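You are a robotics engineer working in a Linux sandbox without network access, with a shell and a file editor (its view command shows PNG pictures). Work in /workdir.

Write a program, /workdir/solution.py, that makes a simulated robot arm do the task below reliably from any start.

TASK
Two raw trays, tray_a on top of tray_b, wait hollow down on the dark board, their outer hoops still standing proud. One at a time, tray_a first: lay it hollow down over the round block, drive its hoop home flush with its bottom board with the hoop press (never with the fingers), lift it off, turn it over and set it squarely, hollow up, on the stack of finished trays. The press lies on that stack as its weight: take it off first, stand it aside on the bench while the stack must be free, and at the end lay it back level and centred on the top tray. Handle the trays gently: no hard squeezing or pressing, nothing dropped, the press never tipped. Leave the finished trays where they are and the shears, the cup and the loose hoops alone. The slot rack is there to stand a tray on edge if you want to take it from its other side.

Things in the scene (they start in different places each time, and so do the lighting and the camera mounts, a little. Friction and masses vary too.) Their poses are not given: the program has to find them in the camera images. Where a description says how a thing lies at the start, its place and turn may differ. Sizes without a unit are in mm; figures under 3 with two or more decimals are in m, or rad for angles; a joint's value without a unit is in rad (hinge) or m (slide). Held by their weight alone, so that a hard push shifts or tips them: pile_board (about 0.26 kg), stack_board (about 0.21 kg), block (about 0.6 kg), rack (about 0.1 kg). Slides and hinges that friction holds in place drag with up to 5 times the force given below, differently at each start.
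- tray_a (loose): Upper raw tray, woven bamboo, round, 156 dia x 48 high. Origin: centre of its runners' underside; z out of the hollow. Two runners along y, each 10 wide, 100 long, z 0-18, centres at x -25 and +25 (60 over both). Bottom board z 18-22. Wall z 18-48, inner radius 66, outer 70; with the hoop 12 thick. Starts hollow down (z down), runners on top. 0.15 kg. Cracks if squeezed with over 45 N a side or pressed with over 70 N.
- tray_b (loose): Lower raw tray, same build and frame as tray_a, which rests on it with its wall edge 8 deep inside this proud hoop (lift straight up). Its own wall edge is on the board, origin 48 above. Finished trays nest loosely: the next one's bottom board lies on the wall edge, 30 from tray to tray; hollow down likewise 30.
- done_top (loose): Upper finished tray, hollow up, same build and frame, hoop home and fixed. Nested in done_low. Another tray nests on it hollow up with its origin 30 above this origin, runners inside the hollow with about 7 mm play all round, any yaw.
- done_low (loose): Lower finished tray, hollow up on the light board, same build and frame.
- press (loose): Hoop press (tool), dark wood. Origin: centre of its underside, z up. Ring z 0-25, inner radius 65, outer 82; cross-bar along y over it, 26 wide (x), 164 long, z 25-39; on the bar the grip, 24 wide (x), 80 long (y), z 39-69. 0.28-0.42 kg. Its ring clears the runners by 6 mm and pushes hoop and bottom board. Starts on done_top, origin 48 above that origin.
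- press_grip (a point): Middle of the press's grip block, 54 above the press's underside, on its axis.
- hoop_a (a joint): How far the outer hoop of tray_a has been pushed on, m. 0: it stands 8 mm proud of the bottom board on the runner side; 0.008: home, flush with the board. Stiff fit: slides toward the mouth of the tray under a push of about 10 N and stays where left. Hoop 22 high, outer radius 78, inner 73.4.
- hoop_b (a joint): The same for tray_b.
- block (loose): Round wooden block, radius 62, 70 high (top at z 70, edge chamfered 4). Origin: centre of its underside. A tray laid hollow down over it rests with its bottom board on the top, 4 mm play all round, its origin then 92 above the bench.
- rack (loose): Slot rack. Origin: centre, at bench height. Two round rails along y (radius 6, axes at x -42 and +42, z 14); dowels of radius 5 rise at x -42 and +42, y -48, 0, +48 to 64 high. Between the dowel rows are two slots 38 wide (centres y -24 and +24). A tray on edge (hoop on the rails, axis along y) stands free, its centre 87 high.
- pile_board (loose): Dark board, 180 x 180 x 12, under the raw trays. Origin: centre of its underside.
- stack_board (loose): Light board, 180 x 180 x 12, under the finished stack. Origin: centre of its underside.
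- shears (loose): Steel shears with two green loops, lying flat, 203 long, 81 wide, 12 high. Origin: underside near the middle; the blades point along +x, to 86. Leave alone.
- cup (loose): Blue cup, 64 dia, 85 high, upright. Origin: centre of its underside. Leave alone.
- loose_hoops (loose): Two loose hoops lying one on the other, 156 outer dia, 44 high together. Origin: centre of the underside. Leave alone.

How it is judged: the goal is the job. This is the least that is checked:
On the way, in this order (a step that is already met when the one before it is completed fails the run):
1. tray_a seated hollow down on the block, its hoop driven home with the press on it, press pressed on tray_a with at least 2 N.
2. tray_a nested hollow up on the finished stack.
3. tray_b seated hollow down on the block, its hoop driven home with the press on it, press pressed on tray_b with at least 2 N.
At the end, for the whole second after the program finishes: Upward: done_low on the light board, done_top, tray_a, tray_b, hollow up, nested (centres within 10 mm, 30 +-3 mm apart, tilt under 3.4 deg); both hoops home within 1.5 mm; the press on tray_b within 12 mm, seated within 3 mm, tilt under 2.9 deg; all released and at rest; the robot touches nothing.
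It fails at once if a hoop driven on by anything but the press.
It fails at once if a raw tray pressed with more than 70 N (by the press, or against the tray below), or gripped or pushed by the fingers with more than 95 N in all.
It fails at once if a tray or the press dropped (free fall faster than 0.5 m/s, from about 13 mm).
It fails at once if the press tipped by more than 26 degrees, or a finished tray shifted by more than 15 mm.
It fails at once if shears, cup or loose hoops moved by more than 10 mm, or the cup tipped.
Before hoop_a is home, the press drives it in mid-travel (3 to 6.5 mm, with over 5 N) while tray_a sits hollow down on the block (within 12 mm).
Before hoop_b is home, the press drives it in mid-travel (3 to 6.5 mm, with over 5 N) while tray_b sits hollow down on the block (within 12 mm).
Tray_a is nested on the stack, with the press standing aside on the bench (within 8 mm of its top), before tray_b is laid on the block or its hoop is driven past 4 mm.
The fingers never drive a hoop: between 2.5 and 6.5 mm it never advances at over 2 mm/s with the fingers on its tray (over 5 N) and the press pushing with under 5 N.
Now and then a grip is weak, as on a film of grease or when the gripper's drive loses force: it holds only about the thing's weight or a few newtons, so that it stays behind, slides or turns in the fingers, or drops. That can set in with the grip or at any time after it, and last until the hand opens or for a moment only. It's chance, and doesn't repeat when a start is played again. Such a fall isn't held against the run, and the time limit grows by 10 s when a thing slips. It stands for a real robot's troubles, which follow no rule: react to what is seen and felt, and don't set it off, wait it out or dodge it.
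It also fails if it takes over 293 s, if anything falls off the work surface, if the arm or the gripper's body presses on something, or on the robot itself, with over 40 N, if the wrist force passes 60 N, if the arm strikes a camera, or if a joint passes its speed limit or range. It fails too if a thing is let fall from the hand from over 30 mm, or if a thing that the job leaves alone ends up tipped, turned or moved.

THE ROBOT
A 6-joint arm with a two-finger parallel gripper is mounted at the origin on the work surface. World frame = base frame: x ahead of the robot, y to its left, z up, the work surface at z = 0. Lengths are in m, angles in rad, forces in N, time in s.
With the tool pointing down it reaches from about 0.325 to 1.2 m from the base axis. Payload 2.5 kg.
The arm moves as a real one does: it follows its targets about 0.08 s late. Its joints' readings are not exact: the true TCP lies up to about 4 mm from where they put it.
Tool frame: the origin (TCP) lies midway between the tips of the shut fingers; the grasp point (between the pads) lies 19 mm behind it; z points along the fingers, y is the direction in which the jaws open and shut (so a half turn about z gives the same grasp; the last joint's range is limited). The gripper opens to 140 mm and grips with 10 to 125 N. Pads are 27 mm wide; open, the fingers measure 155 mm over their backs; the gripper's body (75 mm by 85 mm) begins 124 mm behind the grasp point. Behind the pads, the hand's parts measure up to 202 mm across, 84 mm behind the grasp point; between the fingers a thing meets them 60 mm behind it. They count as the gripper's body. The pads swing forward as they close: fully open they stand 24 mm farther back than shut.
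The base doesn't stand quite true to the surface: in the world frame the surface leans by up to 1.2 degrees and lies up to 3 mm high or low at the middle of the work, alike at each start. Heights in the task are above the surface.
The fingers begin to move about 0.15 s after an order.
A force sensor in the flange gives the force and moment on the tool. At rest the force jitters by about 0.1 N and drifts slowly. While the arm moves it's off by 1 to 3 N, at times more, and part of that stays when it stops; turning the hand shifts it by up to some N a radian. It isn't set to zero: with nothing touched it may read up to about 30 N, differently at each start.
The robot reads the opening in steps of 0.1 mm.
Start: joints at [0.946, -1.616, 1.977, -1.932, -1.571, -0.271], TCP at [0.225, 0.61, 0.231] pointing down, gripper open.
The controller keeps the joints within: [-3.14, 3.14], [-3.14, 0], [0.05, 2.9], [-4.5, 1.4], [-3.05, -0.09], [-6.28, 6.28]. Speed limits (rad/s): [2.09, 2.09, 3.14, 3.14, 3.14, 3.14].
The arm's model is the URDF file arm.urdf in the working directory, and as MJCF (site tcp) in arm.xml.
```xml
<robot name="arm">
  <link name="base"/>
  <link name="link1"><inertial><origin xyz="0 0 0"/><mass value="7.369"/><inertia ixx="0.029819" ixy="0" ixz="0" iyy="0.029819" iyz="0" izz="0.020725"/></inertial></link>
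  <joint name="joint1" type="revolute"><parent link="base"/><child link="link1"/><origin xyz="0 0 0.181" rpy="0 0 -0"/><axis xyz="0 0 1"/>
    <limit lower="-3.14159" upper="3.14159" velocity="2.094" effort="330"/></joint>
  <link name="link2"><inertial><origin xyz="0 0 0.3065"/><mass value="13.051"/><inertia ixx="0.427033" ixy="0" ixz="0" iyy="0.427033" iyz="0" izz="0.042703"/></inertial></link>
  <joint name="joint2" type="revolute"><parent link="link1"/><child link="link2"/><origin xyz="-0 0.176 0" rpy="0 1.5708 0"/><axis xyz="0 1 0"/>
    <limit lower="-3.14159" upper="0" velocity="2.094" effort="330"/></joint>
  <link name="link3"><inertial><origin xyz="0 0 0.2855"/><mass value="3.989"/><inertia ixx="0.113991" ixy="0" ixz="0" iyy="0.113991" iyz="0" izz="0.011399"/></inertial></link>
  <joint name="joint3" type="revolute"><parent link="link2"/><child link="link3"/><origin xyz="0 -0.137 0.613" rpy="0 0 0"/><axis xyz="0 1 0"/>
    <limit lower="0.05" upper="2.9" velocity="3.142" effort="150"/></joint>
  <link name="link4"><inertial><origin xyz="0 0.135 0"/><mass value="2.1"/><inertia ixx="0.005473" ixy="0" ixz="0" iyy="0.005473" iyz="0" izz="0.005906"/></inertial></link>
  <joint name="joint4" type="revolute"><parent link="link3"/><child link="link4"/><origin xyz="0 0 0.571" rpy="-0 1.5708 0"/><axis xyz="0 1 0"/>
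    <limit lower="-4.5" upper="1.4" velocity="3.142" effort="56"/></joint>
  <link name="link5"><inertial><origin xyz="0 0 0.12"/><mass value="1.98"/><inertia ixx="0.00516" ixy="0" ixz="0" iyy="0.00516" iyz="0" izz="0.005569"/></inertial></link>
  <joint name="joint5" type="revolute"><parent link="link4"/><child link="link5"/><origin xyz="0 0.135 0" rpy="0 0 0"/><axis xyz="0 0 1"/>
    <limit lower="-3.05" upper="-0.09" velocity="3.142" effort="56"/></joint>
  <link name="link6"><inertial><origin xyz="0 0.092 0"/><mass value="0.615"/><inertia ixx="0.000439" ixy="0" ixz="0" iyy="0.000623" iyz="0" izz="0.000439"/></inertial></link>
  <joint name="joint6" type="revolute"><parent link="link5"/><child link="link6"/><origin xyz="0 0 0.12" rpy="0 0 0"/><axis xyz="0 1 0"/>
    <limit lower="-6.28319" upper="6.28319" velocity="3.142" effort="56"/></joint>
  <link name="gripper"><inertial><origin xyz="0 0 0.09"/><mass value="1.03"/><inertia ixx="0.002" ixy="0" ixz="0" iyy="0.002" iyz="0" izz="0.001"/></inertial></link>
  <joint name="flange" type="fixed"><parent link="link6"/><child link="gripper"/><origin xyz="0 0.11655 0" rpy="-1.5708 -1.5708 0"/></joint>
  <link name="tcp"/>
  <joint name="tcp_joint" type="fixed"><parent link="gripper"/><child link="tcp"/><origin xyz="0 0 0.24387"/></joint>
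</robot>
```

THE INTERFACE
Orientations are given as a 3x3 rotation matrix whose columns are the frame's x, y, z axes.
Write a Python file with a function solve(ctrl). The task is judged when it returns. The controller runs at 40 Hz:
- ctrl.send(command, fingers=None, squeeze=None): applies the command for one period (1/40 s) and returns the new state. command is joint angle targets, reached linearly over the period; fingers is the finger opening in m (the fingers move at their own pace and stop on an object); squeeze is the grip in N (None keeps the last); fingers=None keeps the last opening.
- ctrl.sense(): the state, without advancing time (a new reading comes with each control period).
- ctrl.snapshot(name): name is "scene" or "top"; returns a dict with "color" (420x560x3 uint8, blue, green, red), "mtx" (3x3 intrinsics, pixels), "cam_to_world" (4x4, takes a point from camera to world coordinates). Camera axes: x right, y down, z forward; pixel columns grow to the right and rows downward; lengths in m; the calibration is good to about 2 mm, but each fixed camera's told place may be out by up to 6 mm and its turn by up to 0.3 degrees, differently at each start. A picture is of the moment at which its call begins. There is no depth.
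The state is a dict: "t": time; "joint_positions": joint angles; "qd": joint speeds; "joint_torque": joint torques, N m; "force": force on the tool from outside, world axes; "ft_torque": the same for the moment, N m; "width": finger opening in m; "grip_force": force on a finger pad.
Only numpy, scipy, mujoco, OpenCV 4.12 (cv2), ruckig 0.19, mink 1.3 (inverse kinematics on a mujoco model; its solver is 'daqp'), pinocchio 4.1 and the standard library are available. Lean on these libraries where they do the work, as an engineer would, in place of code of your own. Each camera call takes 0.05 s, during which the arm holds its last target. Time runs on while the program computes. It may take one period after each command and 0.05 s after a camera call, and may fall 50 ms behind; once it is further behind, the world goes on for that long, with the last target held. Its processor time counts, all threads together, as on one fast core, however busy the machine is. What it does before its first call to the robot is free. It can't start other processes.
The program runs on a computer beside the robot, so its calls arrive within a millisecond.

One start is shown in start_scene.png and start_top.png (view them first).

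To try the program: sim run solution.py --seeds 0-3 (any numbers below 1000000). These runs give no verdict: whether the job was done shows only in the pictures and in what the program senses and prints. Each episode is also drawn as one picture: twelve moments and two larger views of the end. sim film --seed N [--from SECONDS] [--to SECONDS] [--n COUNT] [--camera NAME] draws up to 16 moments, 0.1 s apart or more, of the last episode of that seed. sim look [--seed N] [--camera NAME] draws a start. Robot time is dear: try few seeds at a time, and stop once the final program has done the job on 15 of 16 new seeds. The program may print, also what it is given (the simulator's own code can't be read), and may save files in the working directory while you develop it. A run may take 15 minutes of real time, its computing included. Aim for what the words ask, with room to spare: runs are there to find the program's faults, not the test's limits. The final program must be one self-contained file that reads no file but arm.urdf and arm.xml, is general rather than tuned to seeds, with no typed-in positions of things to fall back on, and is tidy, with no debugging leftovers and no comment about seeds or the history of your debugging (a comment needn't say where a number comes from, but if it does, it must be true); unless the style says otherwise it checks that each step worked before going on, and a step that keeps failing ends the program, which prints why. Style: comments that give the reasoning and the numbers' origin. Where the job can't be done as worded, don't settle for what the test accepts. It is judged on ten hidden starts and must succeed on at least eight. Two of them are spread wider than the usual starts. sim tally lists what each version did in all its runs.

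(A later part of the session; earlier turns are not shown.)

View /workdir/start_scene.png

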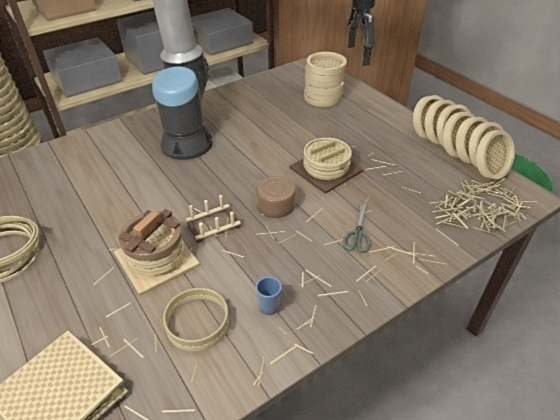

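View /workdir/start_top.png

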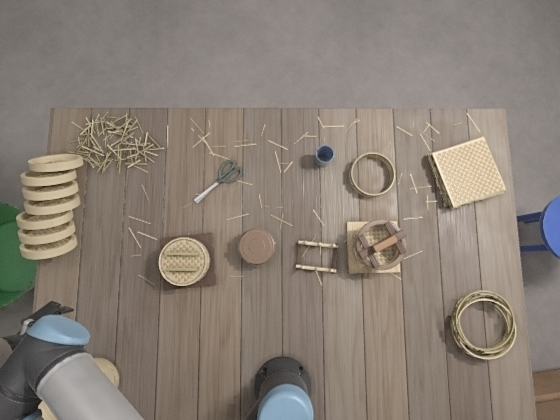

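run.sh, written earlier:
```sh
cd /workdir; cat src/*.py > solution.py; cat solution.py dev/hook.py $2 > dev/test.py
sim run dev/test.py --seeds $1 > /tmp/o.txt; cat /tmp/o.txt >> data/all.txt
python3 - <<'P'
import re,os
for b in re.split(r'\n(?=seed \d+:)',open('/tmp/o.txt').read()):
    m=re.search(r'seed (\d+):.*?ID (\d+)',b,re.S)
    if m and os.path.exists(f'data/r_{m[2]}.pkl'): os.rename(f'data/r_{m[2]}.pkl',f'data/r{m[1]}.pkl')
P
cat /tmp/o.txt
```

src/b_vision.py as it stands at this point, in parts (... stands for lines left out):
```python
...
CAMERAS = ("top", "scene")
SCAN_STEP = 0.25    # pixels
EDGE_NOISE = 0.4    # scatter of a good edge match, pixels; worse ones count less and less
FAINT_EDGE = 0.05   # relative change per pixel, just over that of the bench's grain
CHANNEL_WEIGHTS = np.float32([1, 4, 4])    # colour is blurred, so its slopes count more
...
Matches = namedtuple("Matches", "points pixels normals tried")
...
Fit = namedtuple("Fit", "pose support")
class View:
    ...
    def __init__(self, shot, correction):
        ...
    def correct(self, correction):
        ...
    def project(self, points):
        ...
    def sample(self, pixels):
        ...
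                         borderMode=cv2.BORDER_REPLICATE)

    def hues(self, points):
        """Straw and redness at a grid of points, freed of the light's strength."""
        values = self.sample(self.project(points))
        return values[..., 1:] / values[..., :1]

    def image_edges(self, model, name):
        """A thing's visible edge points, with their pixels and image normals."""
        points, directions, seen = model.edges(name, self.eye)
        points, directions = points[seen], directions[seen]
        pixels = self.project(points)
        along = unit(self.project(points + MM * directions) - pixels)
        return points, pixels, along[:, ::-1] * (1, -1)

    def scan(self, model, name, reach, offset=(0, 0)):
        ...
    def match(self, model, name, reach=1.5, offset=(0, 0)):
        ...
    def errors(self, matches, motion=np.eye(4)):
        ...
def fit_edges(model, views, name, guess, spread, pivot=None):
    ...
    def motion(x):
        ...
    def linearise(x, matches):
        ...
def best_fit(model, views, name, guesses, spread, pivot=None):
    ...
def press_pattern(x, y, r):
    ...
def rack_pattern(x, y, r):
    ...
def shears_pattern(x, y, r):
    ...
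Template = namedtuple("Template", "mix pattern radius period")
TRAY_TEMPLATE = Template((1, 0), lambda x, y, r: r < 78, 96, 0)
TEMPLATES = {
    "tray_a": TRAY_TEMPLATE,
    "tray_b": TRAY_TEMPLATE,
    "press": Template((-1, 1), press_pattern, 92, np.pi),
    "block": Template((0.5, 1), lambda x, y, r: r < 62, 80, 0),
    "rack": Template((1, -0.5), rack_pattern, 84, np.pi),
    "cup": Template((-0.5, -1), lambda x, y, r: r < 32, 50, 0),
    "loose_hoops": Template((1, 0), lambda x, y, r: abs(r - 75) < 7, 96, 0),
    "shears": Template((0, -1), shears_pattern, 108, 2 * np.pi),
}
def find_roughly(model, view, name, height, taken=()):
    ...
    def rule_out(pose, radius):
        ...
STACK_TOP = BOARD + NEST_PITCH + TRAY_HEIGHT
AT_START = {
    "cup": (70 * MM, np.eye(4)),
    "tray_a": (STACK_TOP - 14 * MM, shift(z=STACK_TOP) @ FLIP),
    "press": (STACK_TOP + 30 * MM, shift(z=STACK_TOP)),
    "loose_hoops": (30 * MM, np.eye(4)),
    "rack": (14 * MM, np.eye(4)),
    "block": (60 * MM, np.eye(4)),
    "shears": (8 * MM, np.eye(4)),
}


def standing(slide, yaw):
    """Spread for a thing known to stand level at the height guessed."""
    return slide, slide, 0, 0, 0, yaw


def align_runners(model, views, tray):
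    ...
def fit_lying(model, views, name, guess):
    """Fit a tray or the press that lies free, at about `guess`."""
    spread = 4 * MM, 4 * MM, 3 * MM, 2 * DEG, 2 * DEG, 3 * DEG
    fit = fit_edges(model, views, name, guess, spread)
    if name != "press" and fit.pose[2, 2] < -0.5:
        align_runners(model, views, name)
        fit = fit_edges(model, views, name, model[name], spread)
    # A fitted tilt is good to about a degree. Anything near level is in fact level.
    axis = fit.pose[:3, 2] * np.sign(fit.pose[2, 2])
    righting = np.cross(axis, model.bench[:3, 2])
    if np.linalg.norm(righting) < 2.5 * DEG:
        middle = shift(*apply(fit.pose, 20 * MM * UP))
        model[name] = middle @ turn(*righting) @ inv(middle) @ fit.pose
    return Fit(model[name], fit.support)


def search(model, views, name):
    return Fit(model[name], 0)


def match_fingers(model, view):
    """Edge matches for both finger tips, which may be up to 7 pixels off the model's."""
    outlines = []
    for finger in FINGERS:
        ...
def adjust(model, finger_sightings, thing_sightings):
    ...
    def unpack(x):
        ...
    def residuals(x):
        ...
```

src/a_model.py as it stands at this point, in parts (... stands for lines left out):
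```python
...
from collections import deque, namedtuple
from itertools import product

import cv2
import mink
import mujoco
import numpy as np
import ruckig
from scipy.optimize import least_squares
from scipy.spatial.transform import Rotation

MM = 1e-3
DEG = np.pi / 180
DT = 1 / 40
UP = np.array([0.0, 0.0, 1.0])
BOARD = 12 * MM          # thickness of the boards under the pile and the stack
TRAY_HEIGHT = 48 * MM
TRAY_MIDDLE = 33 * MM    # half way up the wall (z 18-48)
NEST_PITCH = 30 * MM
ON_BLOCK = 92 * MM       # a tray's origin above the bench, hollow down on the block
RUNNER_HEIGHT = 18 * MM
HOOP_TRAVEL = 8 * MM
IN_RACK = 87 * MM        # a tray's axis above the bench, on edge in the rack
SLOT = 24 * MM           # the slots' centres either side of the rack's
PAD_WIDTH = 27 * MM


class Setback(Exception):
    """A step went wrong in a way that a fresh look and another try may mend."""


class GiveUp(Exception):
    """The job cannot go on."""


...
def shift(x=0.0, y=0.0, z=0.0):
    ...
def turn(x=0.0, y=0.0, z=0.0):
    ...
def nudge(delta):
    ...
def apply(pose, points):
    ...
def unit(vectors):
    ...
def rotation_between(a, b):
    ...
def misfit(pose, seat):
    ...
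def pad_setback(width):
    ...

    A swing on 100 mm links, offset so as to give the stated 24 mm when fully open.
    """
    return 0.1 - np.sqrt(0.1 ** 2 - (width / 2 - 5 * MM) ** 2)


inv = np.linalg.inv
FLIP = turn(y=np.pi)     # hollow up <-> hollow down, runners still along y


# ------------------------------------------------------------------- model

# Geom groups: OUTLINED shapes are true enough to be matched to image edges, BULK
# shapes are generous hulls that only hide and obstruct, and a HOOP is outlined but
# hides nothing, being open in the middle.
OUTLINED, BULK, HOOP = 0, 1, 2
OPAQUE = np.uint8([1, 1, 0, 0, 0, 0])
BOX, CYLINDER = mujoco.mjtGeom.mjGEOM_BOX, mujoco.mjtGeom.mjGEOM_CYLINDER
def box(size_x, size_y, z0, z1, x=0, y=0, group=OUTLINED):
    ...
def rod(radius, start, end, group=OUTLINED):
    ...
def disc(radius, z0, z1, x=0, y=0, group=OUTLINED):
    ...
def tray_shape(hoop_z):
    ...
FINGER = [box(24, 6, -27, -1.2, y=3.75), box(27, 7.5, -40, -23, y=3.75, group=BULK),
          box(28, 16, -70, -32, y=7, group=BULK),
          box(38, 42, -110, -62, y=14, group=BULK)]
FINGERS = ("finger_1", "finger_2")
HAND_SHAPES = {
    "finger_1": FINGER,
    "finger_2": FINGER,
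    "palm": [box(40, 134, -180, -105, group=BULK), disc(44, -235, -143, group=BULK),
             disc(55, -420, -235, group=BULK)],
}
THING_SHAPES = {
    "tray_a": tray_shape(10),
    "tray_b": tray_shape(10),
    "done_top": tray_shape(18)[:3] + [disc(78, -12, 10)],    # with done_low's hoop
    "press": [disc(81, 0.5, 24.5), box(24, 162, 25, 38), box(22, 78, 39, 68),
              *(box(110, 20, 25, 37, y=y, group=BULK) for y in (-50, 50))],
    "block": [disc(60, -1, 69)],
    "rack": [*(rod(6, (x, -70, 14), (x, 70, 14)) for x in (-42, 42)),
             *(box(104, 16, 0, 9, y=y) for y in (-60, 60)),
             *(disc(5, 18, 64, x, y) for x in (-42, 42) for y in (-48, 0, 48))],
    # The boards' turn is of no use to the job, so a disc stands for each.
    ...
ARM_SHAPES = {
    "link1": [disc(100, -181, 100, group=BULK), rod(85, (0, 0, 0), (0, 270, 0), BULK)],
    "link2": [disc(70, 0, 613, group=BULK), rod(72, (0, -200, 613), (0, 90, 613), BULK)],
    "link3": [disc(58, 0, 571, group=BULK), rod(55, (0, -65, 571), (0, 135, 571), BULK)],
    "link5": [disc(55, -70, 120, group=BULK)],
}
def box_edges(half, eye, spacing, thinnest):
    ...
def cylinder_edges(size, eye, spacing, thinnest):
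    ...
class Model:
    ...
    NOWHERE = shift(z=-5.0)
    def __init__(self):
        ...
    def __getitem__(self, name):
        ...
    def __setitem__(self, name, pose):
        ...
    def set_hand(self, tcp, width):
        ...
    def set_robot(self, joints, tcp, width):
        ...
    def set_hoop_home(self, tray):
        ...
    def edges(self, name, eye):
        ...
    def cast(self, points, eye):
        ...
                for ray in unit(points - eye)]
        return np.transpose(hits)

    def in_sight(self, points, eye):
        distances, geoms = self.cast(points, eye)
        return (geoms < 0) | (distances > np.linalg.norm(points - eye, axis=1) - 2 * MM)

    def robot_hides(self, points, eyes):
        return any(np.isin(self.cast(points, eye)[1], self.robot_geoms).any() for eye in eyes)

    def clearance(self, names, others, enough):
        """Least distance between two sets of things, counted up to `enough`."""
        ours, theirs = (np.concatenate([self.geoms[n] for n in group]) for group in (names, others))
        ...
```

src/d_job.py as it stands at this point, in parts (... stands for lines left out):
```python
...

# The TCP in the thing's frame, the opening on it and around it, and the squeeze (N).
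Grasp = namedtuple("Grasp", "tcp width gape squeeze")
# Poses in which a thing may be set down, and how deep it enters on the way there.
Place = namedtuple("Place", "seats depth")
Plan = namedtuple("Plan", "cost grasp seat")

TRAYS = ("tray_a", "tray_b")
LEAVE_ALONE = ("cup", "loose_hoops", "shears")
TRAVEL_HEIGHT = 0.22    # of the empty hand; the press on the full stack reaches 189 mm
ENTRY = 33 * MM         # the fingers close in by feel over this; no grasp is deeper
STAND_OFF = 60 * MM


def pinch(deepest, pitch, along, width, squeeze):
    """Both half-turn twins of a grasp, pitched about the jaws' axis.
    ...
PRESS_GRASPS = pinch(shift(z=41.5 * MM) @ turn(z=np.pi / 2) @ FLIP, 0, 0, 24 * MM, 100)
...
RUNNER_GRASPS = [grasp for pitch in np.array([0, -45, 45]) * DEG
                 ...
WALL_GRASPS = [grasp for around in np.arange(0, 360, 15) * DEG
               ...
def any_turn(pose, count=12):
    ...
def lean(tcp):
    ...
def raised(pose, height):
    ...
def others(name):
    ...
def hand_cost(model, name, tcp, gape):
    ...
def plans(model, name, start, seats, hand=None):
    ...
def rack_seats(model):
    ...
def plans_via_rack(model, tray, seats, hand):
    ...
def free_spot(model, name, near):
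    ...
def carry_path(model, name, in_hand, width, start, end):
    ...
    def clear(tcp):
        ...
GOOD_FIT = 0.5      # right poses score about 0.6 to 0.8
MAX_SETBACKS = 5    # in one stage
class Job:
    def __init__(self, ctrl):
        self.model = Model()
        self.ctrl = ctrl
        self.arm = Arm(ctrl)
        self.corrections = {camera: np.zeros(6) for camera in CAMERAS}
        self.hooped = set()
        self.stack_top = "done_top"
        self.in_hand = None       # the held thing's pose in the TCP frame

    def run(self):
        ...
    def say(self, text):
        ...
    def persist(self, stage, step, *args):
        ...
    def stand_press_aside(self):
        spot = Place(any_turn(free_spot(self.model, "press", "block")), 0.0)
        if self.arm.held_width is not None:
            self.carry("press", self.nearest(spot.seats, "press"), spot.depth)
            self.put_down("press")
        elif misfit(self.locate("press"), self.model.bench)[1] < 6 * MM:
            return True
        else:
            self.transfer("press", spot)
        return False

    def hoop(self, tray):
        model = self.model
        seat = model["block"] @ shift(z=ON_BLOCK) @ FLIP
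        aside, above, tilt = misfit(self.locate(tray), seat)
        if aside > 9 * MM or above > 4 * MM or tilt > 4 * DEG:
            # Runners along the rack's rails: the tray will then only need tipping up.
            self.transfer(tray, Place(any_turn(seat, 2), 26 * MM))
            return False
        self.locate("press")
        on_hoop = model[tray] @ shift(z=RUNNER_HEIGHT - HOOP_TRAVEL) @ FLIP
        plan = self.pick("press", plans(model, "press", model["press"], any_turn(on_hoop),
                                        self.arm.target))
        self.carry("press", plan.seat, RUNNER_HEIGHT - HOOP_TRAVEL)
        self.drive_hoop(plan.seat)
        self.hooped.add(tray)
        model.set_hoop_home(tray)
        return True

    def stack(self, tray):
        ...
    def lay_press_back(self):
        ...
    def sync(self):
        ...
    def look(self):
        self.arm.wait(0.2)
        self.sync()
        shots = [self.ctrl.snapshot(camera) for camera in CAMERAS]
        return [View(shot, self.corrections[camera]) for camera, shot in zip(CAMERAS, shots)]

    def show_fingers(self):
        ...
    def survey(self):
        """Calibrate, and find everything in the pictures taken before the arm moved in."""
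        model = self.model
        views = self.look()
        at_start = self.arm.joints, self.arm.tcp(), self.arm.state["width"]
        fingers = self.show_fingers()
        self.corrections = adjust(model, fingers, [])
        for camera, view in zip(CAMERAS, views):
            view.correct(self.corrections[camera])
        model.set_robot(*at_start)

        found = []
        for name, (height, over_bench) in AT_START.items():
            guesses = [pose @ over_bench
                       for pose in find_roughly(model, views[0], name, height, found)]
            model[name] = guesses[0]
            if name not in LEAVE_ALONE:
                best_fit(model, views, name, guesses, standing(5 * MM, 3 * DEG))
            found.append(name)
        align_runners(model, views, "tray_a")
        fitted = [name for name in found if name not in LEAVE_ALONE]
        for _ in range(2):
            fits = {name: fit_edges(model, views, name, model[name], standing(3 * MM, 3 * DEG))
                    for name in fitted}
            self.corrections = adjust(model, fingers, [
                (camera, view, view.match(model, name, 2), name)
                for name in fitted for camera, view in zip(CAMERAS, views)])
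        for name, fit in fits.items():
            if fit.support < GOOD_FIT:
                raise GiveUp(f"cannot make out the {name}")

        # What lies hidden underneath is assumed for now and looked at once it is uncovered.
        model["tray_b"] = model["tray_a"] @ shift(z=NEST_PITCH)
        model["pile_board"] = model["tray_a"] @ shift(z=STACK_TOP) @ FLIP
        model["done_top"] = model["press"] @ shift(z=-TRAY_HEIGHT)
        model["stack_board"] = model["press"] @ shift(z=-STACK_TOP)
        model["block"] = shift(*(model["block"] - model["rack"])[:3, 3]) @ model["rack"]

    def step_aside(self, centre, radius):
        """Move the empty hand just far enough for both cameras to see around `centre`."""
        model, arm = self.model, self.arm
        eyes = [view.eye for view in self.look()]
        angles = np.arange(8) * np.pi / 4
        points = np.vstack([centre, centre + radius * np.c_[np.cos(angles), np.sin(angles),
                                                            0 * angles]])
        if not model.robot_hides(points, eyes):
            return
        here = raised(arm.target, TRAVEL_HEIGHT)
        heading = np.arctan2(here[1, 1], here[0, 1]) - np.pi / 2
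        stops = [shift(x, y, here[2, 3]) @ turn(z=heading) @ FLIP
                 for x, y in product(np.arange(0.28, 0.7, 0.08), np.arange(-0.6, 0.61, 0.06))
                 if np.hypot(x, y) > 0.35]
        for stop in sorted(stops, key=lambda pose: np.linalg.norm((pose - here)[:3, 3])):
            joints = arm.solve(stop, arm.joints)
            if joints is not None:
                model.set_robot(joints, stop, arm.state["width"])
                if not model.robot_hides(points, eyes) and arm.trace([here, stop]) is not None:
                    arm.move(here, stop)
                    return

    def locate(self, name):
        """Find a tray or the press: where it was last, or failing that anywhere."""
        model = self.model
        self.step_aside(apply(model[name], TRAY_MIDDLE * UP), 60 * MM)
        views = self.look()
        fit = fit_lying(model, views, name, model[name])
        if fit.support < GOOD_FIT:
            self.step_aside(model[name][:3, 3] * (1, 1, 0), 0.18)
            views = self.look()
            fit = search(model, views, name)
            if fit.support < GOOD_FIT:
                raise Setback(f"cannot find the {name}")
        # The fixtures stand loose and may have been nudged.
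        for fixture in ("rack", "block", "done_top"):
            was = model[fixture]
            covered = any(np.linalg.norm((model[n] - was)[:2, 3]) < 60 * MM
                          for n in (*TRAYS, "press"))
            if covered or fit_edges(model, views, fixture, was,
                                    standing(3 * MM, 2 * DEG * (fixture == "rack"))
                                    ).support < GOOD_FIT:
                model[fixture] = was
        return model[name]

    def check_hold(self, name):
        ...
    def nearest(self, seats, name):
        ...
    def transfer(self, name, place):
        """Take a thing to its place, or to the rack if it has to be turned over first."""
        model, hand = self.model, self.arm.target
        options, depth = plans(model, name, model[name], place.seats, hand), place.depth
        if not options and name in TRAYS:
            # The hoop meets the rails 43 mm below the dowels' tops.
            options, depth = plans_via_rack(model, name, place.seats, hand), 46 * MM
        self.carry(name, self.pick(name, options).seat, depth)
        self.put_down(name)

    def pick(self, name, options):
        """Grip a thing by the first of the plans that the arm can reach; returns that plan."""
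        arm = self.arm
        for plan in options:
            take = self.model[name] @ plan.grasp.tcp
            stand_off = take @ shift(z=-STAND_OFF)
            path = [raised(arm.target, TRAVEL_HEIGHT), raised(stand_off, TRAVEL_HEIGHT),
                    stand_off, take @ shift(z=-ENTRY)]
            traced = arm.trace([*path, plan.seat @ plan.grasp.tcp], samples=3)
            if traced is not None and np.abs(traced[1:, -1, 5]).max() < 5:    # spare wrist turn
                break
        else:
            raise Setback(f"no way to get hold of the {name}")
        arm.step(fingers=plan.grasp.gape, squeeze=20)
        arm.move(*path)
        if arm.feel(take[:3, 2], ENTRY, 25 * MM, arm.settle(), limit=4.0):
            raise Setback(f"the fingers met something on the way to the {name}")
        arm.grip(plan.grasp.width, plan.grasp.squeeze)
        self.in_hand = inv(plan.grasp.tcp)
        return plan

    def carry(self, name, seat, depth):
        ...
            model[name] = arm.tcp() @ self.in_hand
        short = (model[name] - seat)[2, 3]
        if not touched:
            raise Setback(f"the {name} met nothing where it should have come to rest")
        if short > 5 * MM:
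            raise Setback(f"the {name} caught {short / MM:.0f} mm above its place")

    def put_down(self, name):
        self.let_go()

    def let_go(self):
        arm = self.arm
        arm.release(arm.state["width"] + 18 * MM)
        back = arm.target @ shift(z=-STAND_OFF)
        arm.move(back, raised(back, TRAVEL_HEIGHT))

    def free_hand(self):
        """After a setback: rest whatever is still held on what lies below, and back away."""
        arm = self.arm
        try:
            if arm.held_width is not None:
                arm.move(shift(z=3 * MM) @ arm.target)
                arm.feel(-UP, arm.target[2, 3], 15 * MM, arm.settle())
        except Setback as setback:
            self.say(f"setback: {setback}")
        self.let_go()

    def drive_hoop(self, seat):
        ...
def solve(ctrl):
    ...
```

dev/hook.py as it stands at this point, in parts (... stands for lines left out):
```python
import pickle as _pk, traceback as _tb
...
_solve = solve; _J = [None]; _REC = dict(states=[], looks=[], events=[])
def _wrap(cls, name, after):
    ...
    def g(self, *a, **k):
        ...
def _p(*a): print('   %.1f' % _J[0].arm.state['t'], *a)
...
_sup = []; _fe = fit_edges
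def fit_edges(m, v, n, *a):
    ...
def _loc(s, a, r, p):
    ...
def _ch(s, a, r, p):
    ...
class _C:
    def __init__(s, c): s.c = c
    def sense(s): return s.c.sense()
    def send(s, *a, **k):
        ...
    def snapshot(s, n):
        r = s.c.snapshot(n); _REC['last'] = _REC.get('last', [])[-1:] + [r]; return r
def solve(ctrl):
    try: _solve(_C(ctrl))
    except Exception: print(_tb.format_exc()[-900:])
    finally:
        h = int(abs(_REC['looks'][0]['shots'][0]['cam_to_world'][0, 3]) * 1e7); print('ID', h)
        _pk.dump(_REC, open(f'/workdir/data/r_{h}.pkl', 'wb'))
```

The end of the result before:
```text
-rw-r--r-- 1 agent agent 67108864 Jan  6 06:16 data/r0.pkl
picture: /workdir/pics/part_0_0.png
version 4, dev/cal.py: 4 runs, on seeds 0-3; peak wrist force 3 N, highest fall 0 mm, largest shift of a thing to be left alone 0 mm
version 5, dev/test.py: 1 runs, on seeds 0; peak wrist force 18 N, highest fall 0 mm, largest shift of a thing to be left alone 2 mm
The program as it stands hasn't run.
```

```bash
cd /workdir; rm data/r0.pkl; python3 - <<'E'
p='src/b_vision.py';s=open(p).read()
s=s.replace('''def search(model, views, name):
    return Fit(model[name], 0)
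''','''def outline(model, view, geom):
    """The convex outline in the image of a box or cylinder of the model."""
    size = model.mj.geom_size[geom]
    if model.mj.geom_type[geom] == BOX:
        corners = np.array(list(product((-1, 1), repeat=3))) * size
    else:
        corners = DRUM * size[[0, 0, 1]]
    world = corners @ model.data.geom_xmat[geom].reshape(3, 3).T + model.data.geom_xpos[geom]
    return cv2.convexHull(np.int32(np.rint(view.project(world))))


def stray_bamboo(model, view, scenery, tray):
    """Evidence for a lost tray: +1 at unexplained bamboo, -1 where there is plainly none."""
    def covered_by(names):
        mask = np.zeros(scenery.shape, np.uint8)
        for geom in np.concatenate([model.geoms[name] for name in names]):
            cv2.fillConvexPoly(mask, outline(model, view, geom), 1)
        return mask > 0

    explained = scenery | covered_by({*TRAYS, "done_top", "rack"} - {tray})
    evidence = np.float32(np.where(view.bamboo(), np.where(explained, 0.1, 1), -1))
    evidence[(evidence < 0) & covered_by([*ARM_SHAPES, *HAND_SHAPES])] = 0
    return evidence


def search_tray(model, views, scenery, tray):
    """Find a tray however it has fallen: first by its colour's outline, then by its edges.

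    `scenery` marks, for each camera, the bamboo that was there from the start.
    """
    evidence = [stray_bamboo(model, view, mask, tray) for view, mask in zip(views, scenery)]
    grid = np.mgrid[0.1:1.1:0.015, -0.8:0.8:0.015, 0.02:0.18:0.015].reshape(3, -1).T
    votes = sum(map_coordinates(cv2.GaussianBlur(image, (0, 0), 10), view.project(grid).T[::-1],
                                order=0, cval=-1) for view, image in zip(views, evidence))
    centre = grid[np.argmax(votes)]

    def pose_of(x):
        return shift(*centre + x[:3]) @ turn(*x[3:])

    def mismatch(x):
        total = 0.0
        for view, image in zip(views, evidence):
            pixels = view.project(apply(pose_of(x), DRUM * (77 * MM, 77 * MM, 14 * MM)))
            mask = np.zeros(image.shape, np.uint8)
            cv2.fillConvexPoly(mask, cv2.convexHull(np.int32(pixels * 16)), 1, shift=4)
            total -= cv2.mean(image, mask)[0] * cv2.countNonZero(mask)
        return total

    bounds = [(-45 * MM, 45 * MM)] * 3 + [(-np.pi / 2, np.pi / 2)] * 2
    drum = pose_of(differential_evolution(mismatch, bounds, x0=np.zeros(5), popsize=10,
                                          maxiter=50, polish=False, seed=0).x)
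    # The outline is the same either way up; the edges decide.
    fits = []
    for way_up in (np.eye(4), FLIP):
        fit_edges(model, views, tray, drum @ way_up @ shift(z=-30 * MM), LOOSELY)
        fits.append(fit_lying(model, views, tray, model[tray]))
    return max(fits, key=lambda fit: fit.support)


def search_press(model, views):
    """Find the press, roughly upright, at any height on its line of sight from above."""
    top, guesses = views[0], []
    for rough in find_roughly(model, top, "press", 70 * MM):
        sight = apply(rough, 70 * MM * UP) - top.eye
        for height in np.arange(0, 0.17, 12 * MM):
            along = sight / sight[2] * (height - 40 * MM)    # its pattern is 30 mm up
            guesses.append(shift(*along) @ rough @ shift(z=40 * MM))
    best_fit(model, views, "press", guesses, LOOSELY)
    return fit_lying(model, views, "press", model["press"])
''')
s=s.replace('''def standing(slide''','''LOOSELY = 5 * MM, 5 * MM, 5 * MM, 7 * DEG, 7 * DEG, 4 * DEG    # spread of a rough guess


def standing(slide''')
s=s.replace('''    if name != "press" and fit.pose[2, 2] < -0.5:
''','''    runners_show = any(unit(view.eye - guess[:3, 3]) @ guess[:3, 2] < 0.1 for view in views)
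    if name in TRAYS and runners_show:
''')
s=s.replace('''    def image_edges(self''','''    def bamboo(self):
        """Mask of straw-coloured pixels. The middle of the picture is mostly bench."""
        straw = self.channels[..., 1] / self.channels[..., 0]
        return straw > np.median(straw[140:340, 120:440]) + 0.06    # trays: 0.1 to 0.2 more

    def image_edges(self''')
open(p,'w').write(s)
p='src/a_model.py';s=open(p).read()
s=s.replace("from scipy.optimize import least_squares","from scipy.ndimage import map_coordinates\nfrom scipy.optimize import differential_evolution, least_squares")
s=s.replace('''still along y
''','''still along y
DRUM = np.array([(np.cos(a), np.sin(a), z)    # points round both rims of a unit cylinder
                 for a in np.arange(0, 360, 15) * DEG for z in (-1, 1)])
''')
s=s.replace('''PAD_WIDTH = 27 * MM
''','''PAD_WIDTH = 27 * MM

TRAYS = ("tray_a", "tray_b")
LEAVE_ALONE = ("cup", "loose_hoops", "shears")
''')
open(p,'w').write(s)
p='src/d_job.py';s=open(p).read()
s=s.replace('''TRAYS = ("tray_a", "tray_b")
LEAVE_ALONE = ("cup", "loose_hoops", "shears")
''','')
s=s.replace("fit = search(model, views, name)","""fit = (search_tray(model, views, self.scenery, name) if name in TRAYS
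                   else search_press(model, views))
            model[name] = fit.pose""")
s=s.replace('''        model["block"] = shift(*(model''','''        # The block is round, so lend it the rack's heading for the trays to line up with.
        model["block"] = shift(*(model''')
s=s.replace('''@ model["rack"]

    def step_aside''','''@ model["rack"]
        for view in views:
            bamboo = np.uint8(view.bamboo())
            for geom in np.concatenate([model.geoms[tray] for tray in TRAYS]):
                cv2.fillConvexPoly(bamboo, outline(model, view, geom), 0)
            self.scenery.append(bamboo > 0)

    def step_aside''')
s=s.replace("        self.hooped = set()\n","        self.scenery = []         # per camera, the bamboo other than the raw trays\n").replace("        self.hooped.add(tray)\n","")
s=s.replace('''        model = self.model
        seat = model["block"]''','''        model = self.model
        if not self.press_is_aside:    # after a setback it may lie anywhere
            self.stand_press_aside()
            return False
        seat = model["block"]''')
s=s.replace('''< 6 * MM:
            return True''','''< 6 * MM:
            self.press_is_aside = True
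            return True''')
s=s.replace('''        arm.grip(plan.grasp''','''        self.press_is_aside &= name != "press"
        arm.grip(plan.grasp''')
s=s.replace('''        self.stack_top = "done_top"
''','''        self.stack_top = "done_top"
        self.press_is_aside = False
''')
s=s.replace('''    def put_down(self, name):
        self.let_go()

''','').replace('self.put_down("press")','self.let_go()').replace('self.put_down(name)','self.let_go()')
open(p,'w').write(s)
p='dev/hook.py';s=open(p).read()
s=s.replace("[-1:] + [r]; return r","[-1:] + [dict(r, color=r['color'][60:380, 40:500].copy())]; return r")
s=s.replace("        _pk.dump(_REC, open(f'/workdir/data/r_{h}.pkl', 'wb'))","        _REC['looks'] = [l for i, l in enumerate(_REC['looks']) if i < 6 or not l.get('skip')][:66]\n        _pk.dump(_REC, open(f'/workdir/data/r_{h}.pkl', 'wb'))")
open(p,'w').write(s)
p='src/d_job.py';s=open(p).read()
s=s.replace("        eyes = [view.eye for view in self.look()]\n","        self.sync()\n").replace("points, eyes)","points, self.eyes)")
s=s.replace("        at_start = self.arm","        self.eyes = [view.eye for view in views]\n        at_start = self.arm").replace("        self.scenery = []","        self.eyes = []            # where the cameras are\n        self.scenery = []")
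open(p,'w').write(s)
E
time bash dev/run.sh 1-4
```

```text
seed 1: ran (165.47 s, 4.34 s of it while the program computed)
  peaks (forces smoothed over 0.04 s; joint_speed as a share of its limit): {'wrist_N': 16.72, 'joint_speed': 0.57}
  printed:
       8.4 bench [  0.6 -10.8 999.9   0.5] ('cup', [722.0, -122.0]) ('tray_', [519.0, 378.0]) ('press', [551.0, -363.0]) ('loose', [758.0, -318.0]) ('rack', [425.0, -160.0]) ('block', [539.0, 143.0]) ('shear', [758.0, 270.0])
    [  8.4 s] standing the press aside
       10.8 loc press [ 551.  -363.4   94.6] d [ 0.2 -0.2 -0.2] tilt 0.0 sup 0.82 ('block', [1.2, -2.3])
       19.5 hold press False sup 0.72 [-1.8  0.2  1.7] [ 0.1  0.7 -0.1] w 20.3 f 98
       21.9 touch press -2.9
       24.3 loc press [357.6 201.8  -4.6] d [-2.2  1.9 -0.3] tilt 0.0 sup 0.64 ('block', [-0.6, 1.6]) ('done_top', [-2.2, -0.2])
    [ 24.3 s] hooping tray_a
       24.6 loc tray_a [518.8 377.9  87.3] d [ 0.2 -0.   0.5] tilt 0.0 sup 0.77
       31.5 hold tray_a True sup 0.73 [ 0.1 -1.  -4. ] [1.  0.7 0. ] w 57.8 f 38
       32.1 hold tray_a False sup 0.73 [-0.2  0.1 -1.1] [-0.1  0.2 -0.2] w 57.8 f 38
       34.7 touch tray_a 3.1
       37.0 loc tray_a [538.6 144.1  91.2] d [-1.2  1.1 -3.3] tilt 0.0 sup 0.83
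       38.1 loc press [357.8 201.6  -4.7] d [ 0.3 -0.2 -0.1] tilt 0.0 sup 0.63
       44.4 hold press False sup 0.72 [-0.8  0.5  1.6] [0.6 0.2 0.1] w 20.2 f 98
       47.0 touch press -1.2
    [ 51.8 s] travel 7.1 sliding 12.0 force [-3.6  0.1 20.9]
    [ 51.8 s] standing the press aside
       54.0 hold press False sup 0.77 [-0.1  1.2  1.7] [0.3 0.3 0.1] w 20.2 f 98
       56.3 touch press -2.4
       58.8 loc press [358.7  61.8  -2.2] d [-1.1  1.7  0. ] tilt 0.0 sup 0.78
    [ 58.8 s] stacking tray_a
       59.1 loc tray_a [538.9 144.   91.6] d [ 0.3 -0.1  0.4] tilt 0.0 sup 0.82
       67.0 hold tray_a True sup 0.77 [-1.7 -1.9  0. ] [-0.3 -0.7  0.4] w 58.2 f 30
       67.6 hold tray_a False sup 0.77 [-0.5 -0.  -0.1] [-0.1 -0.2  0.1] w 58.2 f 30
       72.1 touch tray_a -1.6
       73.7 loc tray_a [ 437.1 -102.7   86.8] d [-0.2  1.1 -0.5] tilt 0.6 sup 0.77
       82.1 hold tray_a True sup 0.56 [ 1.6 -0.8  4. ] [-1.7 -2.3  0.6] w 11.5 f 26
       82.9 hold tray_a False sup 0.67 [ 0.8 -0.  -0.3] [-0.3 -0.7  0.2] w 11.5 f 26
       85.6 touch tray_a 0.1
       88.1 loc tray_a [ 548.7 -363.8   78.8] d [ 0.4 -0.1  1.9] tilt 0.0 sup 0.69 ('rack', [-1.8, -5.5])
    [ 88.1 s] hooping tray_b
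       88.4 loc tray_b [519.1 377.5  56.9] d [ 0.5 -0.1  0.1] tilt 0.0 sup 0.69
       95.8 hold tray_b False sup 0.74 [-0.1 -0.3 -0.2] [ 0.4  0.5 -0. ] w 58.7 f 30
       98.8 touch tray_b 1.1
       101.1 loc tray_b [538.1 144.   91.5] d [-1.3  0.7 -1. ] tilt 0.0 sup 0.81
       102.1 loc press [358.7  61.9  -2.3] d [-0.1  0.1 -0.1] tilt 0.0 sup 0.77
       108.4 hold press False sup 0.70 [-0.9  0.5  0.8] [0.7 0.2 0.1] w 20.0 f 98
       110.9 touch press -0.5
    [115.8 s] travel 7.3 sliding 11.4 force [-3.7 -0.2 20.1]
    [115.8 s] standing the press aside
       118.0 hold press False sup 0.78 [-0.2  1.2  0.9] [0.2 0.3 0. ] w 20.0 f 98
       120.1 touch press -1.7
       122.6 loc press [358.8  61.9  -2.4] d [-1.   1.8 -0.8] tilt 0.0 sup 0.78
    [122.6 s] stacking tray_b
       122.9 loc tray_b [538.5 143.9  91.7] d [ 0.4 -0.1  0.2] tilt 0.0 sup 0.81
       130.9 hold tray_b True sup 0.75 [-1.5 -1.8 -0.3] [-0.1 -1.   0.5] w 58.2 f 30
       131.5 hold tray_b False sup 0.75 [-0.6 -0.  -0.2] [-0.5 -0.6 -0.1] w 58.2 f 30
       136.1 touch tray_b -2.1
       137.7 loc tray_b [ 438.4 -109.5   85.9] d [-0.2  0.9 -1. ] tilt 0.4 sup 0.72
       146.2 hold tray_b True sup 0.63 [ 1.  -0.8  3.6] [-2.1 -1.3  0.6] w 11.6 f 26
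       146.9 hold tray_b False sup 0.65 [-0.5 -0.8  0.4] [-0.9  0.5  0. ] w 11.6 f 26
       150.2 touch tray_b -2.6
       152.6 loc tray_b [ 548.7 -363.8  108. ] d [-0.1 -0.3  1.8] tilt 0.0 sup 0.66 ('rack', [-2.3, -5.6])
    [152.6 s] laying the press back
       152.9 loc press [359.   62.   -2.5] d [ 0.2  0.1 -0.2] tilt 0.0 sup 0.77
       160.5 hold press False sup 0.76 [ 0.7  0.9 -0.5] [ 0.7 -0.9 -0.2] w 20.2 f 98
       162.2 touch press 0.6
       164.0 loc press [ 548.5 -362.2  154.8] d [-0.   1.  -1.8] tilt 0.0 sup 0.73
    [164.0 s] done
    ID 3857559
seed 2: ran (161.27 s, 4.17 s of it while the program computed)
  peaks (forces smoothed over 0.04 s; joint_speed as a share of its limit): {'wrist_N': 17.32, 'joint_speed': 0.56}
  printed:
       8.4 bench [ -3.7 -11.9 999.9   1.4] ('cup', [718.0, -138.0]) ('tray_', [502.0, -349.0]) ('press', [462.0, 304.0]) ('loose', [758.0, -318.0]) ('rack', [444.0, -127.0]) ('block', [457.0, 47.0]) ('shear', [774.0, 294.0])
    [  8.4 s] standing the press aside
       12.2 loc press [461.7 304.3  85. ] d [-0.2  0.6 -1. ] tilt 0.0 sup 0.70
       19.1 hold press False sup 0.80 [-0.1  1.   1. ] [ 0.5 -0.4  0.2] w 20.2 f 98
       20.4 touch press 2.5
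       22.9 loc press [639.9 100.4   1.6] d [0.  0.4 1.3] tilt 0.0 sup 0.70 ('block', [0.2, -1.3]) ('done_top', [0.0, 2.3])
    [ 22.9 s] hooping tray_a
       23.2 loc tray_a [ 503.3 -350.    95.2] d [ 1.8 -0.7  1.5] tilt 0.0 sup 0.68
       31.3 hold tray_a False sup 0.81 [-0.  -1.3  0.4] [ 0.6  0.2 -0.4] w 59.1 f 30
       34.4 touch tray_a 0.5
       36.7 loc tray_a [457.1  45.8  92.3] d [-0.5 -1.3  0.7] tilt 0.0 sup 0.83
       37.2 loc press [639.8 100.7   1.3] d [-0.   0.3 -0.3] tilt 0.0 sup 0.70
       43.5 hold press False sup 0.70 [ 1.   0.3 -1. ] [ 0.  -0.7  0.1] w 20.0 f 98
       45.9 touch press 0.0
    [ 51.2 s] travel 8.0 sliding 11.9 force [-3.6  1.  20.3]
    [ 51.2 s] standing the press aside
       53.4 hold press False sup 0.78 [-0.6  0.1 -0.2] [0.3 0.1 0.1] w 20.0 f 98
       54.5 touch press 3.9
       57.0 loc press [639.5 119.9   1.2] d [-0.5 -0.1 -0.3] tilt 0.0 sup 0.71 ('rack', [-0.1, -1.4])
    [ 57.0 s] stacking tray_a
       57.9 loc tray_a [457.1  45.7  92.2] d [ 0.  -0.1 -0.1] tilt 0.0 sup 0.88
       65.7 hold tray_a True sup 0.79 [0.3 3.2 0.4] [ 0.4  0.5 -0.7] w 58.2 f 30
       66.3 hold tray_a False sup 0.79 [0.4 0.2 0.2] [ 0.2  0.5 -0.3] w 58.2 f 30
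       70.3 touch tray_a 0.7
       72.0 loc tray_a [ 444.2 -135.1   88.5] d [-0.1 -0.3 -0.5] tilt 0.8 sup 0.73
       80.5 hold tray_a True sup 0.77 [0.4 2.1 2. ] [ 1.  -0.1  0.2] w 11.9 f 25
       81.1 hold tray_a False sup 0.78 [-0.   0.3 -0.1] [0.  0.2 0.1] w 11.9 f 25
       83.9 touch tray_a -0.1
       86.4 loc tray_a [461.5 306.9  68.5] d [0.2 1.4 0.5] tilt 0.0 sup 0.78 ('rack', [0.6, 1.4])
    [ 86.4 s] hooping tray_b
       86.7 loc tray_b [ 502.  -350.7   63.5] d [ 0.6 -1.  -0.2] tilt 0.0 sup 0.75
       94.6 hold tray_b False sup 0.81 [-0.1 -0.5  1.2] [0.5 0.2 0.1] w 58.7 f 30
       98.0 touch tray_b -1.1
       100.3 loc tray_b [457.2  47.9  92. ] d [-0.2 -0.7  1.9] tilt 0.0 sup 0.85
       100.8 loc press [639.6 119.8   1.5] d [ 0.2 -0.1  0.2] tilt 0.0 sup 0.69
       107.1 hold press False sup 0.71 [ 1.1  0.9 -1. ] [ 0.6 -1.  -0. ] w 20.0 f 98
       109.4 touch press 0.2
    [114.4 s] travel 7.4 sliding 11.7 force [-3.6  1.1 20.3]
    [114.4 s] standing the press aside
       116.6 hold press False sup 0.79 [-0.3  0.1 -0.7] [ 0.3 -0.1  0.1] w 20.0 f 98
       117.6 touch press 4.3
       120.1 loc press [639.8 120.2   1. ] d [-0.3  0.3 -0.9] tilt 0.0 sup 0.69
    [120.1 s] stacking tray_b
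       121.0 loc tray_b [457.1  47.9  92.1] d [-0.1  0.   0.1] tilt 0.0 sup 0.89
       128.7 hold tray_b True sup 0.77 [0.2 3.  0.3] [ 0.3 -0.1 -0.8] w 58.2 f 30
       129.3 hold tray_b False sup 0.78 [ 0.  0. -0.] [ 0.1  0.4 -0.2] w 58.2 f 30
       133.3 touch tray_b 0.6
       135.0 loc tray_b [ 444.5 -134.5   88.8] d [-0.6 -0.6 -0.1] tilt 0.8 sup 0.72
       143.4 hold tray_b True sup 0.78 [0.  2.4 1.5] [ 0.8 -0.   0.4] w 11.6 f 25
       144.0 hold tray_b False sup 0.75 [ 0.3 -0.3  0.8] [-0.1 -0.1 -0.1] w 11.6 f 25
       146.9 touch tray_b -0.6
       149.3 loc tray_b [461.9 308.3  98.5] d [0.2 1.1 0.6] tilt 0.0 sup 0.73
    [149.3 s] laying the press back
       149.6 loc press [639.3 120.4   1.1] d [-0.5  0.1  0.1] tilt 0.0 sup 0.68
       156.3 hold press False sup 0.60 [ 0.3 -0.4 -0.9] [-0.1 -0.   0.2] w 20.0 f 98
       157.9 touch press 1.0
       159.8 loc press [460.3 308.2 145.1] d [-1.7 -0.6 -2.4] tilt 0.0 sup 0.69
    [159.8 s] done
    ID 3971383
seed 3: ran (163.9 s, 4.25 s of it while the program computed)
  peaks (forces smoothed over 0.04 s; joint_speed as a share of its limit): {'wrist_N': 17.83, 'joint_speed': 0.57}
  printed:
       8.4 bench [ 12.4  -9.6 999.9  -5.9] ('cup', [782.0, -94.0]) ('tray_', [423.0, 296.0]) ('press', [422.0, -305.0]) ('loose', [702.0, -286.0]) ('rack', [445.0, 96.0]) ('block', [492.0, -98.0]) ('shear', [710.0, 266.0])
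    [  8.4 s] standing the press aside
       10.8 loc press [ 422.4 -304.6   92.4] d [ 0.1 -0.1  0.1] tilt 0.0 sup 0.75
       19.1 hold press False sup 0.68 [-1.4  0.5  0.9] [-0.   1.2 -0.3] w 20.2 f 98
       21.1 touch press -0.8
       23.5 loc press [620.6  40.3   1.3] d [0.7 0.2 0.7] tilt 0.0 sup 0.68 ('done_top', [-2.2, 3.0])
    [ 23.5 s] hooping tray_a
       23.8 loc tray_a [422.7 296.8  85. ] d [-0.   0.7 -1.6] tilt 0.0 sup 0.84
       32.0 hold tray_a False sup 0.78 [0.3 0.1 0.3] [ 0.5  0.8 -0. ] w 58.5 f 30
       35.2 touch tray_a -0.2
       37.4 loc tray_a [490.  -96.8  93.4] d [-0.5  0.1  0.5] tilt 0.0 sup 0.82
       37.9 loc press [620.2  40.5   1.3] d [-0.3  0.2 -0.1] tilt 0.0 sup 0.74
       44.2 hold press False sup 0.65 [-0.1 -0.2 -0.8] [-0.7  0.5  0.2] w 20.0 f 98
       46.5 touch press 0.3
    [ 51.6 s] travel 7.6 sliding 11.8 force [-3.   1.8 20.6]
    [ 51.6 s] standing the press aside
       53.8 hold press True sup 0.78 [-1.7 -0.7 -0.2] [-1.1  1.9 -0.1] w 20.0 f 98
       54.5 hold press False sup 0.76 [-0.4  0.6 -0.3] [0.4 0.6 0.1] w 20.0 f 98
       55.8 touch press 2.9
       58.2 loc press [642.1  40.2   2.7] d [ 2.3  0.1 -1.8] tilt 0.0 sup 0.66
    [ 58.2 s] stacking tray_a
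       59.3 loc tray_a [490.  -96.9  93.5] d [-0.  -0.1  0.1] tilt 0.0 sup 0.85
       67.1 hold tray_a True sup 0.68 [ 0.2  4.1 -0.9] [ 1.4 -0.5 -0.2] w 58.4 f 30
       67.8 hold tray_a False sup 0.67 [ 0.8  1.4 -0.6] [ 1.4 -0.5 -0.6] w 58.4 f 30
       72.1 touch tray_a -1.0
       73.8 loc tray_a [433.   39.3  83.5] d [-1.9 -1.6 -1.6] tilt 1.8 sup 0.72
       82.8 hold tray_a True sup 0.71 [ 1.4 -0.1  1.8] [-2.4 -1.   0.2] w 11.3 f 25
       83.6 hold tray_a False sup 0.70 [ 0.6 -0.1  0.4] [-0.5 -0.2  0. ] w 11.3 f 24
       85.9 touch tray_a 2.3
       87.4 loc tray_a [ 421.1 -301.    76.5] d [0.8 0.4 0. ] tilt 0.0 sup 0.69 ('rack', [-0.7, 1.4])
    [ 87.4 s] hooping tray_b
       87.7 loc tray_b [422.4 296.1  55.1] d [-0.8  0.3 -1.4] tilt 0.0 sup 0.80
       96.1 hold tray_b False sup 0.76 [ 0.4  0.7 -0.2] [1.1 0.4 0.2] w 59.4 f 30
       99.3 touch tray_b 0.1
       101.5 loc tray_b [490.7 -95.9  93.2] d [-0.2  1.   0. ] tilt 0.0 sup 0.84
       102.0 loc press [642.   40.4   2.2] d [-0.1  0.1 -0.5] tilt 0.0 sup 0.68
       108.4 hold press False sup 0.75 [-0.4 -0.3 -0.5] [-0.6  0.6  0.2] w 20.0 f 98
       110.6 touch press 1.0
    [115.6 s] travel 7.6 sliding 11.6 force [-2.8  1.8 20.3]
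    [115.6 s] standing the press aside
       117.8 hold press False sup 0.71 [-1.7 -0.6 -0.6] [-0.4  1.6 -0.1] w 20.0 f 98
       119.4 touch press 1.0
       121.9 loc press [640.5  39.    2.3] d [ 0.6 -1.  -0.3] tilt 0.0 sup 0.69
    [121.9 s] stacking tray_b
       122.9 loc tray_b [490.7 -96.1  93.7] d [ 0.1 -0.2  0.5] tilt 0.0 sup 0.85
       130.6 hold tray_b True sup 0.68 [ 0.3  4.3 -0.6] [ 1.3 -1.1 -0.8] w 58.4 f 30
       131.3 hold tray_b False sup 0.61 [-0.2  1.3 -1. ] [1.1 0.2 0.1] w 58.4 f 30
       135.7 touch tray_b -1.1
       137.4 loc tray_b [433.8  41.1  84.3] d [-0.9 -2.4 -0.7] tilt 1.4 sup 0.75
       146.2 hold tray_b False sup 0.74 [0.9 1.3 0.5] [-0.8 -0.2  0.4] w 11.3 f 25
       149.0 touch tray_b -0.4
       150.5 loc tray_b [ 422.  -298.8  105.3] d [ 1.3  1.9 -0.9] tilt 0.0 sup 0.72
    [150.5 s] laying the press back
       150.8 loc press [640.3  39.    2.5] d [-0.2  0.   0.2] tilt 0.0 sup 0.70
       158.3 hold press True sup 0.64 [-0.1 -0.2 -2. ] [-0.4  0.4 -0.1] w 20.0 f 98
       158.9 hold press False sup 0.65 [-0.1  0.1 -0. ] [0.1 0.1 0. ] w 20.0 f 98
       160.7 touch press 0.3
       162.5 loc press [ 421.5 -297.9  152.6] d [ 0.1  0.3 -1.1] tilt 0.0 sup 0.68
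    [162.5 s] done
    ID 4101584
seed 4: ran (163.98 s, 4.18 s of it while the program computed)
  peaks (forces smoothed over 0.04 s; joint_speed as a share of its limit): {'wrist_N': 18.36, 'joint_speed': 0.56}
  printed:
       8.4 bench [ 12.7  -9.7 999.9  -6.5] ('cup', [870.0, -106.0]) ('tray_', [580.0, -343.0]) ('press', [486.0, 375.0]) ('loose', [730.0, -174.0]) ('rack', [547.0, -49.0]) ('block', [491.0, 151.0]) ('shear', [774.0, 290.0])
    [  8.4 s] standing the press aside
       12.3 loc press [485.9 375.3  85.1] d [-0.2  0.4 -0.9] tilt 0.0 sup 0.73
       19.5 hold press True sup 0.76 [-2.1  0.8  0.3] [ 0.3  0.9 -0.5] w 20.2 f 98
       20.1 hold press False sup 0.78 [-0.4 -0.2 -0.3] [-0.1 -0.1 -0.3] w 20.2 f 98
       21.7 touch press 1.4
       24.2 loc press [678.9 120.1   0.3] d [-0.9  0.1 -2. ] tilt 0.0 sup 0.70 ('done_top', [-0.9, 1.4])
    [ 24.2 s] hooping tray_a
       24.5 loc tray_a [ 579.7 -343.2   94.6] d [0.1 0.1 0.4] tilt 0.0 sup 0.77
       32.1 hold tray_a False sup 0.80 [-0.4 -0.3  1.6] [-0.1  0.6 -0.2] w 58.5 f 30
       35.5 touch tray_a -0.9
       37.8 loc tray_a [487.2 152.5  90.6] d [-1.6 -0.6  1.3] tilt 0.0 sup 0.76
       38.3 loc press [678.7 120.2  -0.2] d [-0.2  0.1 -0.5] tilt 0.0 sup 0.71
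       44.6 hold press False sup 0.78 [-1.1 -0.7  1.1] [-0.1  0.8 -0.1] w 20.2 f 98
       47.2 touch press -1.2
    [ 52.1 s] travel 7.6 sliding 11.8 force [-3.5 -0.1 20.2]
    [ 52.1 s] standing the press aside
       54.3 hold press True sup 0.81 [-1.9 -1.   0.6] [-0.6  0.5 -0.6] w 20.2 f 98
       54.9 hold press False sup 0.78 [-0.7 -0.1 -0. ] [ 0.4  0.4 -0.1] w 20.2 f 98
       56.6 touch press 0.8
       58.9 loc press [298.7 200.6  -4.8] d [-1.2  0.6 -0.9] tilt 0.0 sup 0.84
    [ 58.9 s] stacking tray_a
       59.2 loc tray_a [487.2 152.7  90.6] d [-0.1  0.2  0. ] tilt 0.0 sup 0.80
       67.4 hold tray_a True sup 0.74 [-0.5 -3.2  0.8] [-0.8 -0.7 -0.1] w 58.2 f 30
       68.0 hold tray_a False sup 0.68 [-0.3 -0.8 -0.2] [-0.6 -0.4  0.1] w 58.2 f 30
       71.7 touch tray_a 2.1
       73.4 loc tray_a [533.7   9.8  87.6] d [ 0.4  2.  -1.6] tilt 1.1 sup 0.78 ('done_top', [1.1, -0.2])
       81.9 hold tray_a True sup 0.52 [ 0.4 -3.2  2.4] [-0.6 -1.2 -0.5] w 12.2 f 25
       82.6 hold tray_a False sup 0.65 [0.3 0.8 1.3] [ 1.2 -0.4  0. ] w 12.2 f 25
       85.4 touch tray_a -0.2
       87.0 loc tray_a [483.3 376.   68.2] d [-0.9 -0.5  0.5] tilt 0.0 sup 0.67
    [ 87.0 s] hooping tray_b
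       87.3 loc tray_b [ 580.1 -343.8   65.2] d [ 0.1 -0.3  1.1] tilt 0.0 sup 0.84
       95.6 hold tray_b False sup 0.78 [-0.4 -1.1  1.2] [ 0.6  0.8 -0.1] w 58.5 f 30
       98.8 touch tray_b -0.2
       101.1 loc tray_b [486.5 151.4  90.1] d [-1.6 -0.9  0.1] tilt 0.0 sup 0.81
       102.3 loc press [298.7 200.8  -5.3] d [-0.1  0.2 -0.5] tilt 0.0 sup 0.81
       108.3 hold press False sup 0.72 [-1.  -1.1 -0.1] [-0.1  1.  -0.2] w 20.2 f 98
       110.8 touch press -0.6
    [115.6 s] travel 7.3 sliding 12.0 force [-3.7  0.1 20.6]
    [115.6 s] standing the press aside
       117.8 hold press True sup 0.81 [-1.4 -1.9 -0.6] [-0.1  1.1 -0.6] w 20.2 f 98
       118.4 hold press False sup 0.82 [-0.1 -0.6 -0.2] [-0.1 -0.2 -0.3] w 20.2 f 98
       120.2 touch press 0.6
       122.6 loc press [679.7 119.2   0.1] d [-0.1 -0.8 -1.4] tilt 0.0 sup 0.64
    [122.6 s] stacking tray_b
       123.6 loc tray_b [486.7 151.2  90.9] d [ 0.2 -0.1  0.8] tilt 0.0 sup 0.83
       131.3 hold tray_b True sup 0.69 [-0.3 -3.6  0.3] [-1.  -0.4 -0.3] w 58.2 f 30
       131.9 hold tray_b False sup 0.66 [-0.4 -0.7 -0.3] [-0.5 -0.4  0.3] w 58.2 f 30
       135.8 touch tray_b 1.7
       137.4 loc tray_b [533.5   9.2  87.7] d [-0.   2.2 -1.2] tilt 1.1 sup 0.79 ('block', [1.1, 1.0])
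       145.8 hold tray_b True sup 0.63 [ 0.6 -2.1  3.2] [ 0.1 -1.6 -0.2] w 12.2 f 25
       146.5 hold tray_b False sup 0.65 [0.3 0.5 1.2] [ 0.8 -0.3  0. ] w 12.2 f 25
       149.2 touch tray_b -0.0
       150.8 loc tray_b [483.3 375.   98.3] d [ 0.4 -1.2  0.1] tilt 0.0 sup 0.66
    [150.8 s] laying the press back
       151.1 loc press [679.7 119.3  -0.1] d [ 0.   0.1 -0.2] tilt 0.0 sup 0.75
       158.3 hold press True sup 0.75 [-0.3 -2.1  0.6] [-1.5 -0.2 -0. ] w 20.2 f 98
       158.9 hold press False sup 0.77 [ 0.  -0.1  0.4] [ 0.6 -0.3 -0. ] w 20.2 f 98
       160.6 touch press 0.9
       162.5 loc press [482.1 374.  146. ] d [-0.4 -1.5 -1.2] tilt 0.0 sup 0.83 ('block', [1.3, 0.0])
    [162.5 s] done
    ID 3867809
seed 1 drawn, picture: /workdir/pics/film_42_1.png
seed 2 drawn, picture: /workdir/pics/film_42_2.png
seed 3 drawn, picture: /workdir/pics/film_42_3.png
seed 4 drawn, picture: /workdir/pics/film_42_4.png
4 run

real	4m49.845s
user	0m0.098s
sys	0m0.015s
```

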